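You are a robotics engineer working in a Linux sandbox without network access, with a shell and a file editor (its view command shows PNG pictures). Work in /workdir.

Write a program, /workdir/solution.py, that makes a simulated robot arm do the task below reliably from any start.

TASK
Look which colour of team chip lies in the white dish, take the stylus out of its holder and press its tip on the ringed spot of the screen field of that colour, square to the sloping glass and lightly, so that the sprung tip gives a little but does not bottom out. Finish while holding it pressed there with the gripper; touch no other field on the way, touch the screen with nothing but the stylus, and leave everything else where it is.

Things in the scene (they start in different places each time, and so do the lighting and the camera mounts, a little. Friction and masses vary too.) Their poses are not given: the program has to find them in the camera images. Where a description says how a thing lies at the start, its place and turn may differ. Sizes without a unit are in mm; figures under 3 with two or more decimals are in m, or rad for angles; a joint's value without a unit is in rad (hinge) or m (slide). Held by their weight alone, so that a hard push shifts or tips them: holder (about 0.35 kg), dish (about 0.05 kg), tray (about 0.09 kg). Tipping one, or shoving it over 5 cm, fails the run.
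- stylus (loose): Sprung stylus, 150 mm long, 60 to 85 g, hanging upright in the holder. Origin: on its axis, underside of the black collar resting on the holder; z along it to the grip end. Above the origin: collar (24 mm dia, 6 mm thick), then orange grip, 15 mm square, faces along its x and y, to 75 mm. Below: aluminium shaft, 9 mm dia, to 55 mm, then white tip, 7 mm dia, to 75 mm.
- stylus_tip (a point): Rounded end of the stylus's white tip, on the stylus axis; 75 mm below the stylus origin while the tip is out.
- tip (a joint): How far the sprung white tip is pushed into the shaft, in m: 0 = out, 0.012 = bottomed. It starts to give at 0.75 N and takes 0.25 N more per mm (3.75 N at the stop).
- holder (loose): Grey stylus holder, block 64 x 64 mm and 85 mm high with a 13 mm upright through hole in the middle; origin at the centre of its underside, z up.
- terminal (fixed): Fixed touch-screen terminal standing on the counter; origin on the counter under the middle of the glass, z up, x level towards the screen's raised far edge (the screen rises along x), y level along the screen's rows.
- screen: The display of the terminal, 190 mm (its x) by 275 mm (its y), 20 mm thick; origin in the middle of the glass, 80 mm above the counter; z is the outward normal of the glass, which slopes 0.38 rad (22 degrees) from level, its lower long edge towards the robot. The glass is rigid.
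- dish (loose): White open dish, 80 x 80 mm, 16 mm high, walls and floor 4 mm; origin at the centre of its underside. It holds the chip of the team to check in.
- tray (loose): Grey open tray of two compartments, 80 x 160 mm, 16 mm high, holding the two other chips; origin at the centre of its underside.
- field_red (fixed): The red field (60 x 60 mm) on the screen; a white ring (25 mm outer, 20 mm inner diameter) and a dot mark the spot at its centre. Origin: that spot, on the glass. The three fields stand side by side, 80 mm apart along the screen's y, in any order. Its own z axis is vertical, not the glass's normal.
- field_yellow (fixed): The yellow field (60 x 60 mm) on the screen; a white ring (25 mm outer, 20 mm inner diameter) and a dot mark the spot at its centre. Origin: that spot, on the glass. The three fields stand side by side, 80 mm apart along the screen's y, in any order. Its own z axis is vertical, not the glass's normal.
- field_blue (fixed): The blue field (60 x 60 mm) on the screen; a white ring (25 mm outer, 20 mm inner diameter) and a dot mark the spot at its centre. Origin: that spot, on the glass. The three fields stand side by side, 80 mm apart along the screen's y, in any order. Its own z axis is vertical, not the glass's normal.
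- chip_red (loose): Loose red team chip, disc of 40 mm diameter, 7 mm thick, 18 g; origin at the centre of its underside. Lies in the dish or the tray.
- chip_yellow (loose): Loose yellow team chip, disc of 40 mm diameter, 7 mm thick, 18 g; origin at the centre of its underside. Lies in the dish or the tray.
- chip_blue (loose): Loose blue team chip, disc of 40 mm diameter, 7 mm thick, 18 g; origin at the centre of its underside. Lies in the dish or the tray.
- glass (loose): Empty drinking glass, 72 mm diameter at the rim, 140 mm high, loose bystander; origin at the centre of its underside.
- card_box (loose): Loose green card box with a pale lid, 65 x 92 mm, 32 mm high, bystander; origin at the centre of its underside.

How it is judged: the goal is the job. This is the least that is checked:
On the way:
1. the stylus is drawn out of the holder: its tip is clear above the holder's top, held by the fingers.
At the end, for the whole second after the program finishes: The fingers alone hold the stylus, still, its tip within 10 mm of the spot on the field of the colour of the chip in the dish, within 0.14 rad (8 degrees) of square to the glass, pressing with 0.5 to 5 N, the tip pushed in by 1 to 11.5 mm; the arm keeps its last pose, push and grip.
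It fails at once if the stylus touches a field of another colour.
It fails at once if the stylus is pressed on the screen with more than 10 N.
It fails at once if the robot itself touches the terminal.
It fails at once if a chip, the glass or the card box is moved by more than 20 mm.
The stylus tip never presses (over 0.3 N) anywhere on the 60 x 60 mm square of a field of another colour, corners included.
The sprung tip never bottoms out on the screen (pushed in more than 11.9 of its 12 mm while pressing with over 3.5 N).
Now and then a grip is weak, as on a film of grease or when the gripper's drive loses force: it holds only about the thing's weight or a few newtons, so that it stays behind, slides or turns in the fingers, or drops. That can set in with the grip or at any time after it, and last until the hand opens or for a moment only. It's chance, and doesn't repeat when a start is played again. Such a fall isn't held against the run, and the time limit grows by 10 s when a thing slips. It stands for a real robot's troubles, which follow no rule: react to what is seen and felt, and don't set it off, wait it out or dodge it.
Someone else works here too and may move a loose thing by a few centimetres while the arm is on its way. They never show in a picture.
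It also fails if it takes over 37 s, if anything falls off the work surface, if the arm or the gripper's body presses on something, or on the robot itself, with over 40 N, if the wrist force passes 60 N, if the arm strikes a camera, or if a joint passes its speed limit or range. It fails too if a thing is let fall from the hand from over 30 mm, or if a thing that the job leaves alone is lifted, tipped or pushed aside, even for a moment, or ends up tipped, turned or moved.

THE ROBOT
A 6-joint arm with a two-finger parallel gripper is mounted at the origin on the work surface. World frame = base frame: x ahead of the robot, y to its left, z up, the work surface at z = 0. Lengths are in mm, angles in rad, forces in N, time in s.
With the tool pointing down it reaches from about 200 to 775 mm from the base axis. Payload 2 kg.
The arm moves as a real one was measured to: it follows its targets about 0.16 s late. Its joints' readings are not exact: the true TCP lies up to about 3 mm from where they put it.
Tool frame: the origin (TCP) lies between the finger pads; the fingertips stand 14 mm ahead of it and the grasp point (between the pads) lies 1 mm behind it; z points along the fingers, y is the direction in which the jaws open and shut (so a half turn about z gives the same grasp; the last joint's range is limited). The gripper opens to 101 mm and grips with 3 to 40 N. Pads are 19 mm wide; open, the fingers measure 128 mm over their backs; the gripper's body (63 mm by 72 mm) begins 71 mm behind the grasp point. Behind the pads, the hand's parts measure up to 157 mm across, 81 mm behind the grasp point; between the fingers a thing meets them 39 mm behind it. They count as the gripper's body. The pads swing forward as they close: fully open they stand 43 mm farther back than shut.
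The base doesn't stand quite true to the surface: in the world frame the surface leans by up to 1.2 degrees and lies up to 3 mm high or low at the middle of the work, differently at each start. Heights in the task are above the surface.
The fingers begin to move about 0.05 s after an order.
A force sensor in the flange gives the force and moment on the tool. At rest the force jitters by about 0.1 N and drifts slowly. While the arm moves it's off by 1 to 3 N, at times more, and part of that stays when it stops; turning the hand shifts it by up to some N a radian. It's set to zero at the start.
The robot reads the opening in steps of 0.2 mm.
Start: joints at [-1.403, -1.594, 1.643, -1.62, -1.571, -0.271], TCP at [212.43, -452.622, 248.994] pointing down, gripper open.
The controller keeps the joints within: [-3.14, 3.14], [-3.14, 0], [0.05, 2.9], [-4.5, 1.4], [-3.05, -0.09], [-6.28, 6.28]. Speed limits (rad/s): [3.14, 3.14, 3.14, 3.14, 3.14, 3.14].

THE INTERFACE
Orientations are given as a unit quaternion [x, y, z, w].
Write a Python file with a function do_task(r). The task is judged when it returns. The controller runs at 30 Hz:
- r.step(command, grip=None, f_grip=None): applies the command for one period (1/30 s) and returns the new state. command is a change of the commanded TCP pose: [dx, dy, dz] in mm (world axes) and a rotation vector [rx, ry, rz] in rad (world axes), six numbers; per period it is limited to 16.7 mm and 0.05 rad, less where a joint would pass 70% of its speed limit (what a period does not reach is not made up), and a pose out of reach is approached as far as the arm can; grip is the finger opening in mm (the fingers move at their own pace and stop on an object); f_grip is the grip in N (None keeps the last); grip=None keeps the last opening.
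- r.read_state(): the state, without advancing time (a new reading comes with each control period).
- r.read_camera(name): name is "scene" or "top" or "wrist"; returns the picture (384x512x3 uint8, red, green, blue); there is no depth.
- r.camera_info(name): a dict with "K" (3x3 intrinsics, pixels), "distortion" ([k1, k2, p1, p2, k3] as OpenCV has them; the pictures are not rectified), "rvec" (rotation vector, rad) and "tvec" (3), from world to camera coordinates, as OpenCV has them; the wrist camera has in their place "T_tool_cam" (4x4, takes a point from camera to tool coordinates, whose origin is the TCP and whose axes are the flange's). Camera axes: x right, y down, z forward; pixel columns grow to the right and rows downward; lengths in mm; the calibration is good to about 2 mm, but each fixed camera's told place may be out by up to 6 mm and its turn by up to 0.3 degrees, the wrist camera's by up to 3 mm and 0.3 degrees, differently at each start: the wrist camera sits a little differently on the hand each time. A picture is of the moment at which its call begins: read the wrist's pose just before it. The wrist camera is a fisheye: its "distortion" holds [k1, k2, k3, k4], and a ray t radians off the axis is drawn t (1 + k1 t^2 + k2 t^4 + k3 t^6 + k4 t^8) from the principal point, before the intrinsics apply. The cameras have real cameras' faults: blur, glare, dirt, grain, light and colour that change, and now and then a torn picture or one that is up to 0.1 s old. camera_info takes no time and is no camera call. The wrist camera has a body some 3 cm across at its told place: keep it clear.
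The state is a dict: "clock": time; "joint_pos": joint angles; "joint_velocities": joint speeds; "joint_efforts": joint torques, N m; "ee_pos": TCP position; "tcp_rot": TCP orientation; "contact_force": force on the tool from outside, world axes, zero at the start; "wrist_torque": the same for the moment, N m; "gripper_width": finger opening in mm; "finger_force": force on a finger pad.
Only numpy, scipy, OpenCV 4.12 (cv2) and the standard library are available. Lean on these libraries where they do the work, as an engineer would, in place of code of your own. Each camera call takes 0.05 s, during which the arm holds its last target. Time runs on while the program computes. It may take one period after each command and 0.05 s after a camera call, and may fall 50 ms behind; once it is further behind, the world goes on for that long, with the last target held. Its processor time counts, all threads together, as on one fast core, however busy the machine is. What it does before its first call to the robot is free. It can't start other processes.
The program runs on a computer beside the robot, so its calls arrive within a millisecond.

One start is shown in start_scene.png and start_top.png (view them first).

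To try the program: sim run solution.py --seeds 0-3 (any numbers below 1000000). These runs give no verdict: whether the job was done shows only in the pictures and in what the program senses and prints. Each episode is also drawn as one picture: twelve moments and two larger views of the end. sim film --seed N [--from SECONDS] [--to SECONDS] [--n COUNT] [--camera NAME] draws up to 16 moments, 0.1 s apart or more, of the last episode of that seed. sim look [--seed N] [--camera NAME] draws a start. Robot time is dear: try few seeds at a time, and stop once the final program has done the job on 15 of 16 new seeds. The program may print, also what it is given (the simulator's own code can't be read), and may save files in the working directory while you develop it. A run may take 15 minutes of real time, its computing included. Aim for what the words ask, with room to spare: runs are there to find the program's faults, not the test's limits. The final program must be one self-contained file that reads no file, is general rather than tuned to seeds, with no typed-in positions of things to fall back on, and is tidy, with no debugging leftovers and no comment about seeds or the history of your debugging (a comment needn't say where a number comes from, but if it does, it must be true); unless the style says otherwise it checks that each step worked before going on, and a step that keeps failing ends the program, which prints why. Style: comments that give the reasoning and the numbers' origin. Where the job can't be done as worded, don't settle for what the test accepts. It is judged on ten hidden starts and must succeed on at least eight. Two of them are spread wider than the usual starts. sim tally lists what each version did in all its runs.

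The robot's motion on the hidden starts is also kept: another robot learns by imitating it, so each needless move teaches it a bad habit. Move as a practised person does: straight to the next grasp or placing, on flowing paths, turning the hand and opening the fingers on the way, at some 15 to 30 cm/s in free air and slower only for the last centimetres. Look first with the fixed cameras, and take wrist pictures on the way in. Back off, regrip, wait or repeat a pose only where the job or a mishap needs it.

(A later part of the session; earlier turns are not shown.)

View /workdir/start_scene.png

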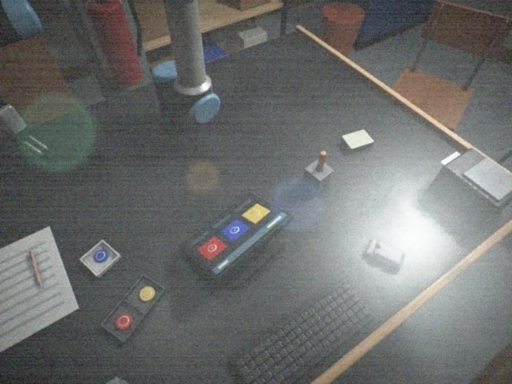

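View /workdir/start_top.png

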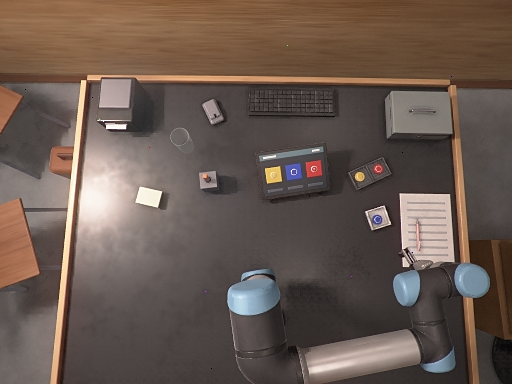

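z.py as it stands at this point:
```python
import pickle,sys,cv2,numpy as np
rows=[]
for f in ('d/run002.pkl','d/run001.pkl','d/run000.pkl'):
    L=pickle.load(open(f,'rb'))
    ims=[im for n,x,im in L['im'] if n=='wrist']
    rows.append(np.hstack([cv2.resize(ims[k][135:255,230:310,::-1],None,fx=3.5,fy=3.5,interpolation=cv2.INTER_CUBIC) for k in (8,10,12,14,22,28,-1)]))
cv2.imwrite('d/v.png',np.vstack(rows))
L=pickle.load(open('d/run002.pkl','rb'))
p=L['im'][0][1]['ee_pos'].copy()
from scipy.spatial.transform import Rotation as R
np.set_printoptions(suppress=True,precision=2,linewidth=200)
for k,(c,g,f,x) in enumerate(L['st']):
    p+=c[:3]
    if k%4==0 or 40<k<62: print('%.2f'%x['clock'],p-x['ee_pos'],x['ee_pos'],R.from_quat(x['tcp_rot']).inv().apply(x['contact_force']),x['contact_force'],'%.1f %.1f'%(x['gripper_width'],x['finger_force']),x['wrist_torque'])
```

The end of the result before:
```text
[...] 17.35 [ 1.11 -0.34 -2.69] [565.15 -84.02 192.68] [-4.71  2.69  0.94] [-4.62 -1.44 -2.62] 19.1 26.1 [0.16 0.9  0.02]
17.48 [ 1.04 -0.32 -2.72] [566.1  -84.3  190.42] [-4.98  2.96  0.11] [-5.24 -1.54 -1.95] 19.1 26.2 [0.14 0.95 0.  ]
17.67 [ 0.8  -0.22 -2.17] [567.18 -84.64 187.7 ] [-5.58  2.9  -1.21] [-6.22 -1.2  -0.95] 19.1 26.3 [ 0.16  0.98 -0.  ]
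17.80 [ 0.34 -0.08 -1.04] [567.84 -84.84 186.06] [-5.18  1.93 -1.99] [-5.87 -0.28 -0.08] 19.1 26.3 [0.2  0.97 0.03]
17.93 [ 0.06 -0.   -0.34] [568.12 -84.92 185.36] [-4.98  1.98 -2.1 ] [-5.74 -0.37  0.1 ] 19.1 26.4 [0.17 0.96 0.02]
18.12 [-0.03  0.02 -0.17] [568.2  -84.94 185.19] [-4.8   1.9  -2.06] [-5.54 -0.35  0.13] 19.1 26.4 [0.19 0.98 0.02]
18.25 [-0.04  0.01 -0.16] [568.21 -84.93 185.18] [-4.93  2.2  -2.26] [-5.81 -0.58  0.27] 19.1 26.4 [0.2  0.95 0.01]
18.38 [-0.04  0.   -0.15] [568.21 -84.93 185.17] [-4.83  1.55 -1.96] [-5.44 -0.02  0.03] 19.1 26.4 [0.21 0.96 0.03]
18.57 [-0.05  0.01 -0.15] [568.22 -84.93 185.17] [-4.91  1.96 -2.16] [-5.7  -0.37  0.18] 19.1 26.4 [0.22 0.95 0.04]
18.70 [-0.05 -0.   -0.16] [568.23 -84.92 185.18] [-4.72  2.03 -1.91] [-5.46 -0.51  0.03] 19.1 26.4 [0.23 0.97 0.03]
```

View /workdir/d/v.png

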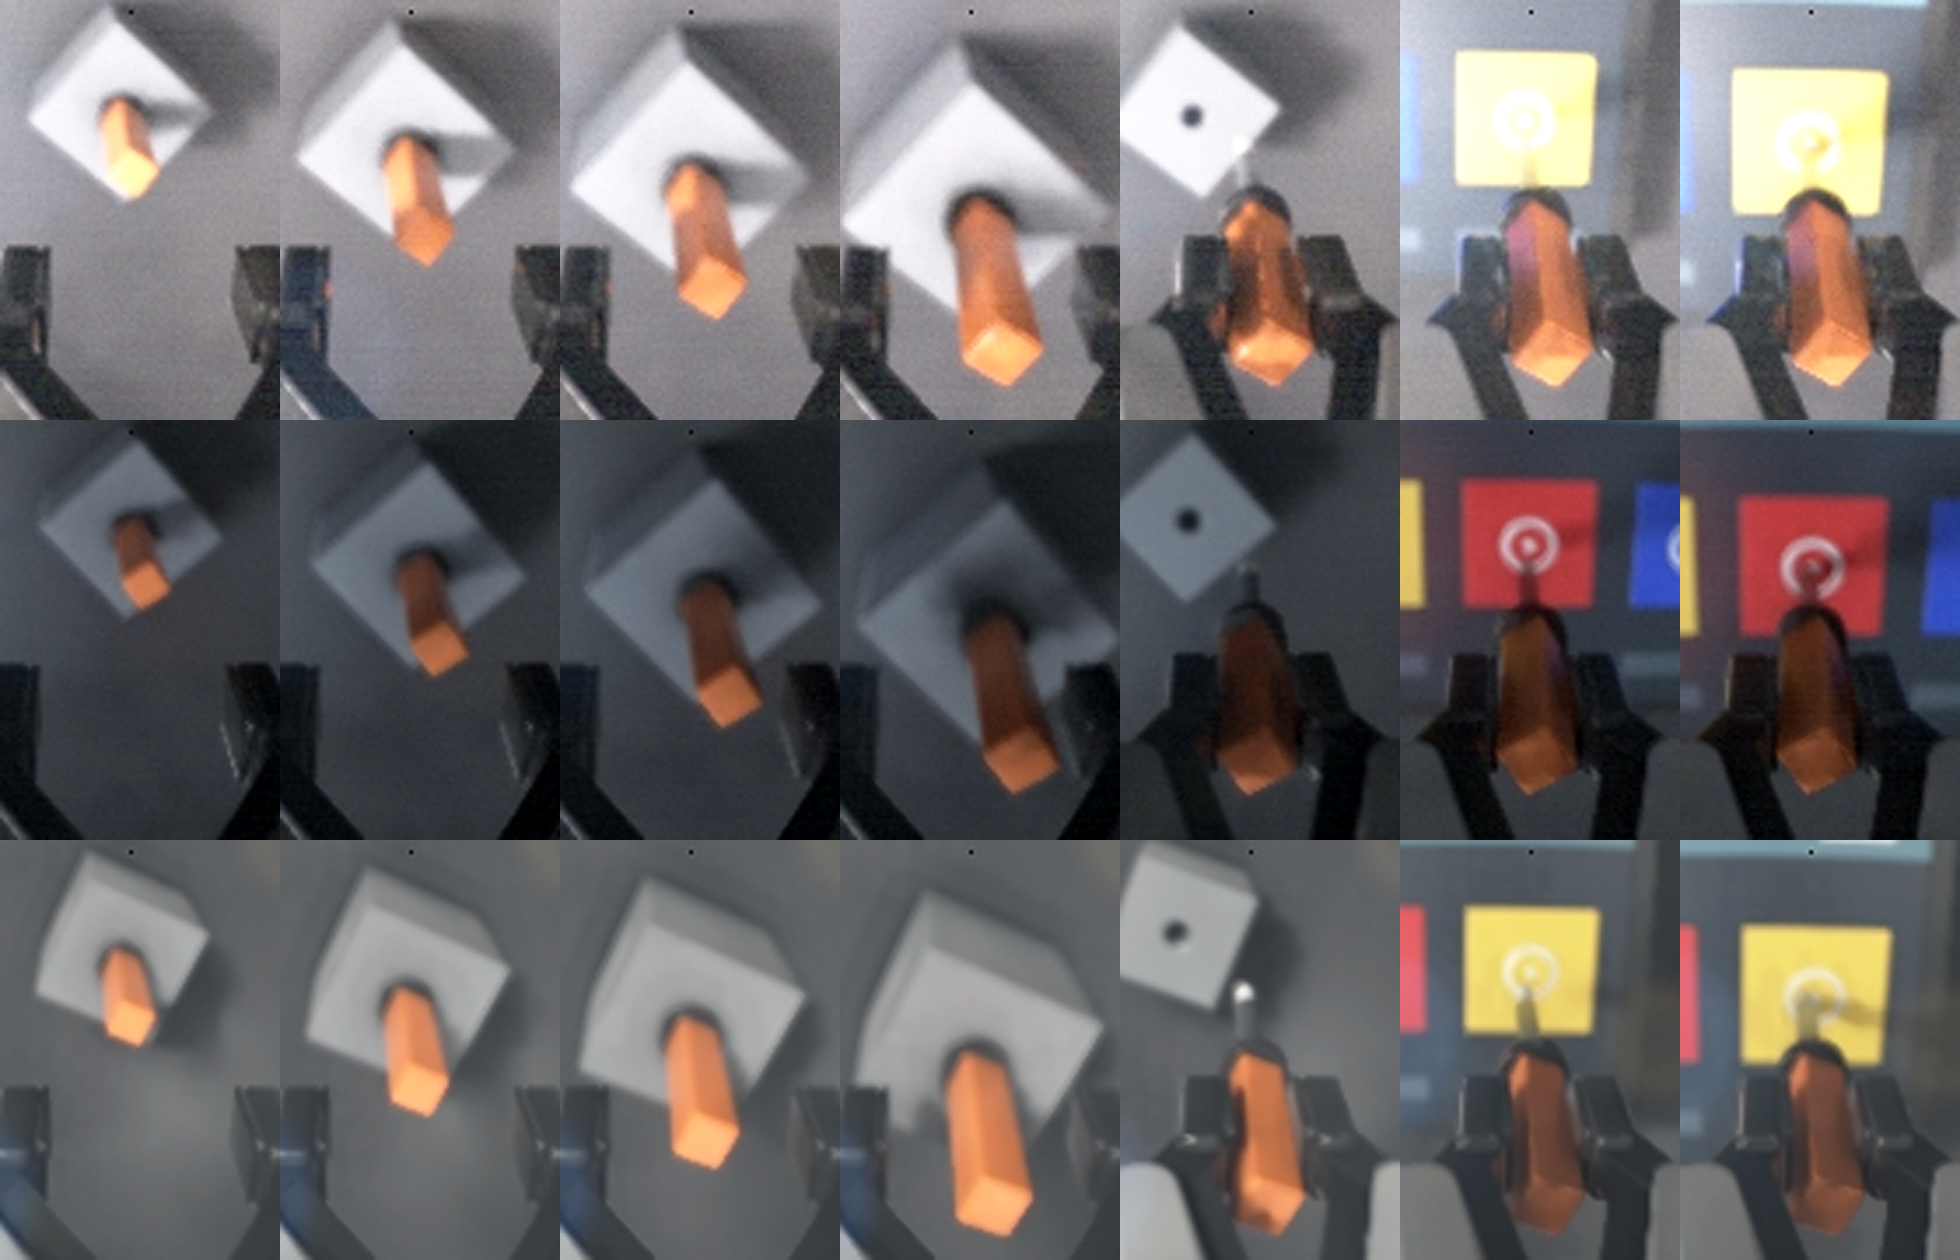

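```bash
cd /workdir; cat > p2.py <<'E'

from scipy.special import expit
GRIP_SIDE, GRIP_BOTTOM, GRIP_TOP, TIP_DROP = 15.0, 6.0, 75.0, 75.0
GRIP_CORNERS = np.array([[x * GRIP_SIDE / 2, y * GRIP_SIDE / 2, z] for z in (0, GRIP_BOTTOM - GRIP_TOP)
                         for x, y in ((1, 1), (-1, 1), (-1, -1), (1, -1))])
GRIP_FACES = np.array([[0, 1, 2, 3], [1, 0, 4, 5], [2, 1, 5, 6], [3, 2, 6, 7], [0, 3, 7, 4]])


def fit_grip(view, pose, starts, spreads):
    starts=np.atleast_2d(np.array(starts,float))
    def corners(q):
        end, axes = pose(q)
        return view.project(end + GRIP_CORNERS @ axes.T).astype(np.float32)
    hull = cv2.convexHull(np.vstack([corners(q) for q in starts]).round().astype(np.int32))
    mask = np.zeros(view.image.shape[:2], np.uint8)
    cv2.fillConvexPoly(mask, hull, 1)
    cv2.polylines(mask, [hull], True, 1, 11)
    v, u = np.nonzero(mask)
    rgb = view.image[v, u].astype(np.float32)
    seen = (rgb[:,0]-rgb[:,2]) / (rgb.max(1)+60)**POW
    seen = seen/np.percentile(seen,90)
    pixels = np.stack([u, v, np.ones_like(u)]).astype(np.float32)

    def drawn(q):
        a = corners(q)[GRIP_FACES]
        edge = np.roll(a, -1, 1) - a
        normal = np.stack([edge[..., 1], -edge[..., 0]], -1) / (np.linalg.norm(edge, axis=-1, keepdims=True) + 1e-6)
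        lines = np.concatenate([normal, -(normal * a).sum(-1, keepdims=True)], -1)
        facing = np.einsum("fej,fj->f", lines[..., :2], a.mean(1)) + lines[..., 2].sum(1) > 0
        soft = 0.5 + 0.5*np.tanh(lines[facing] @ pixels / BL)
        faces = (soft[:, 0] + soft[:, 2] - 1).clip(0) * (soft[:, 1] + soft[:, 3] - 1).clip(0)
        basis = np.vstack([faces, pixels[2]]).astype(float)
        levels = np.linalg.solve(basis @ basis.T + 1e-2 * np.eye(len(basis)), basis @ seen)
        return levels @ basis
    q0 = min(starts, key=lambda q: np.sum((drawn(q) - seen) ** 2))
    spreads=np.array(spreads,float)
    res = lambda z: np.append((drawn(q0 + (z-1)*spreads) - seen) * 2, z-1)
    fit = least_squares(res, np.ones(len(q0)), diff_step=3e-3, max_nfev=8, xtol=3e-3, ftol=3e-3)
    q = q0 + (fit.x-1)*spreads
    DBG.append((u,v,seen,drawn(q),corners(q)))
    return q, 1 - np.sum((fit.fun[:len(seen)]/2) ** 2) / (seen.var() * len(seen))
POW=1;BL=1.4
E
cat > t2.py <<'E'
import pickle,time,sys
exec(open('p1.py').read()+open('p2.py').read())
np.set_printoptions(suppress=True,precision=1,linewidth=200)
POW=float(sys.argv[1]);BL=float(sys.argv[2])
rows=[]
for f,st in (('d/run002.pkl',(378,198)),('d/run001.pkl',(342,297)),('d/run000.pkl',(405,300))):
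    L=pickle.load(open(f,'rb')); row=[]
    W=[(x,im) for n,x,im in L['im'] if n=='wrist']
    xy=np.array(st,float)
    for k in (14,12,10,8,6,5,4,3):
        x,im=W[k]; v=View.wrist(im,L['info']['wrist'],x['ee_pos'],Rotation.from_quat(x['tcp_rot']).as_matrix())
        pose=lambda q:(np.array([q[0],q[1],160]),cv2.Rodrigues(UP*q[2])[0])
        for it in range(2):
            t=time.process_time()
            q,g=fit_grip(v,pose,[[*xy,a] for a in np.arange(6)*np.pi/12],[10,10,1]); xy=q[:2]
        print(k,x['ee_pos'],q[:2],np.degrees(q[2]).round()%90,round(g,2),round(time.process_time()-t,3))
        u,vv,s,d,c=DBG[-1]; c0=(c.mean(0)-[25,35]).astype(int)
        p=cv2.resize(im[c0[1]:c0[1]+70,c0[0]:c0[0]+50,::-1],None,fx=5,fy=5,interpolation=cv2.INTER_CUBIC)
        cv2.polylines(p,list(((c-c0+.5)*5)[GRIP_FACES].astype('i4')),True,(0,255,0),1); row.append(p)
    rows.append(np.hstack(row)); print()
cv2.imwrite('d/v.png',np.vstack(rows))
E
export OMP_NUM_THREADS=1; python3 t2.py 0 1.4; python3 t2.py 1 1.4
```

View /workdir/d/v.png

```text
14 [378.  198.  135.1] [373.7 191.3] 70.0 0.92 0.009
12 [378. 198. 165.] [374.6 192.2] 71.0 0.92 0.006
10 [378.  198.  195.1] [375.2 192.6] 71.0 0.94 0.006
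8 [378. 198. 250.] [375.7 193.2] 63.0 0.88 0.005
6 [371.4 171.2 250. ] [376.3 193.6] 30.0 0.87 0.004
5 [352.2  94.3 250. ] [373.  197.5] 65.0 0.88 0.006
4 [324.5 -15.8 249.7] [371.7 209.9] 26.0 0.96 0.006
3 [ 292.5 -141.6  249.6] [375.6 208.9] 21.0 0.95 0.005

14 [342. 297. 135.] [345.1 288.7] 73.0 0.97 0.006
12 [342. 297. 165.] [345.3 289.1] 72.0 0.97 0.005
10 [342. 297. 195.] [345.5 289.1] 73.0 0.98 0.004
8 [342. 297. 250.] [345.7 289.3] 73.0 0.98 0.004
6 [336.9 266.1 250.1] [346.1 290.3] 73.0 0.98 0.005
5 [322.1 177.5 250.1] [345.6 301.6] 82.0 0.96 0.007
4 [300.7  50.5 249.8] [347.4 294. ] 84.0 0.94 0.005
3 [275.7 -94.2 249.6] [349.  296.6] 17.0 0.91 0.004

14 [405. 300. 135.] [397.1 292.3] 19.0 0.97 0.005
12 [405. 300. 165.] [397.5 292.3] 18.0 0.98 0.005
10 [405. 300. 195.] [397.8 292.4] 17.0 0.98 0.005
8 [405. 300. 250.] [398.1 292.1] 15.0 0.98 0.003
6 [397.3 269.  250.1] [398.2 292.7] 14.0 0.97 0.004
5 [375.  180.  250.1] [399.  294.3] 11.0 0.97 0.005
4 [342.8  52.4 249.9] [399.5 295.4] 13.0 0.92 0.004
3 [305.8 -93.  249.5] [400.9 296.2] 89.0 0.91 0.003

14 [378.  198.  135.1] [373.3 191.8] 1.0 0.9 0.005
12 [378. 198. 165.] [374.6 192.2] 65.0 0.92 0.007
10 [378.  198.  195.1] [375.2 192.7] 69.0 0.93 0.007
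8 [378. 198. 250.] [375.8 193.5] 60.0 0.87 0.004
6 [371.4 171.2 250. ] [375.5 193.9] 17.0 0.89 0.005
5 [352.2  94.3 250. ] [373.5 196.6] 65.0 0.9 0.006
4 [324.5 -15.8 249.7] [371.3 208.5] 31.0 0.96 0.008
3 [ 292.5 -141.6  249.6] [375.  207.3] 24.0 0.95 0.005

14 [342. 297. 135.] [345.2 288.5] 72.0 0.97 0.006
12 [342. 297. 165.] [345.3 288.7] 71.0 0.97 0.007
10 [342. 297. 195.] [345.5 288.8] 73.0 0.98 0.004
8 [342. 297. 250.] [345.4 288.7] 73.0 0.98 0.004
6 [336.9 266.1 250.1] [346.  290.1] 70.0 0.98 0.005
5 [322.1 177.5 250.1] [345.7 301.7] 86.0 0.93 0.008
4 [300.7  50.5 249.8] [347.  295.9] 82.0 0.91 0.006
3 [275.7 -94.2 249.6] [347.9 301.3] 26.0 0.92 0.004

14 [405. 300. 135.] [397.1 292.2] 15.0 0.98 0.006
12 [405. 300. 165.] [397.5 292.2] 15.0 0.97 0.003
10 [405. 300. 195.] [397.9 292.4] 14.0 0.97 0.004
8 [405. 300. 250.] [398. 292.] 13.0 0.97 0.005
6 [397.3 269.  250.1] [398.  292.3] 10.0 0.95 0.005
5 [375.  180.  250.1] [398.7 295.2] 11.0 0.96 0.005
4 [342.8  52.4 249.9] [399.3 295.7] 15.0 0.86 0.004
3 [305.8 -93.  249.5] [400.8 297.8] 89.0 0.88 0.004
```

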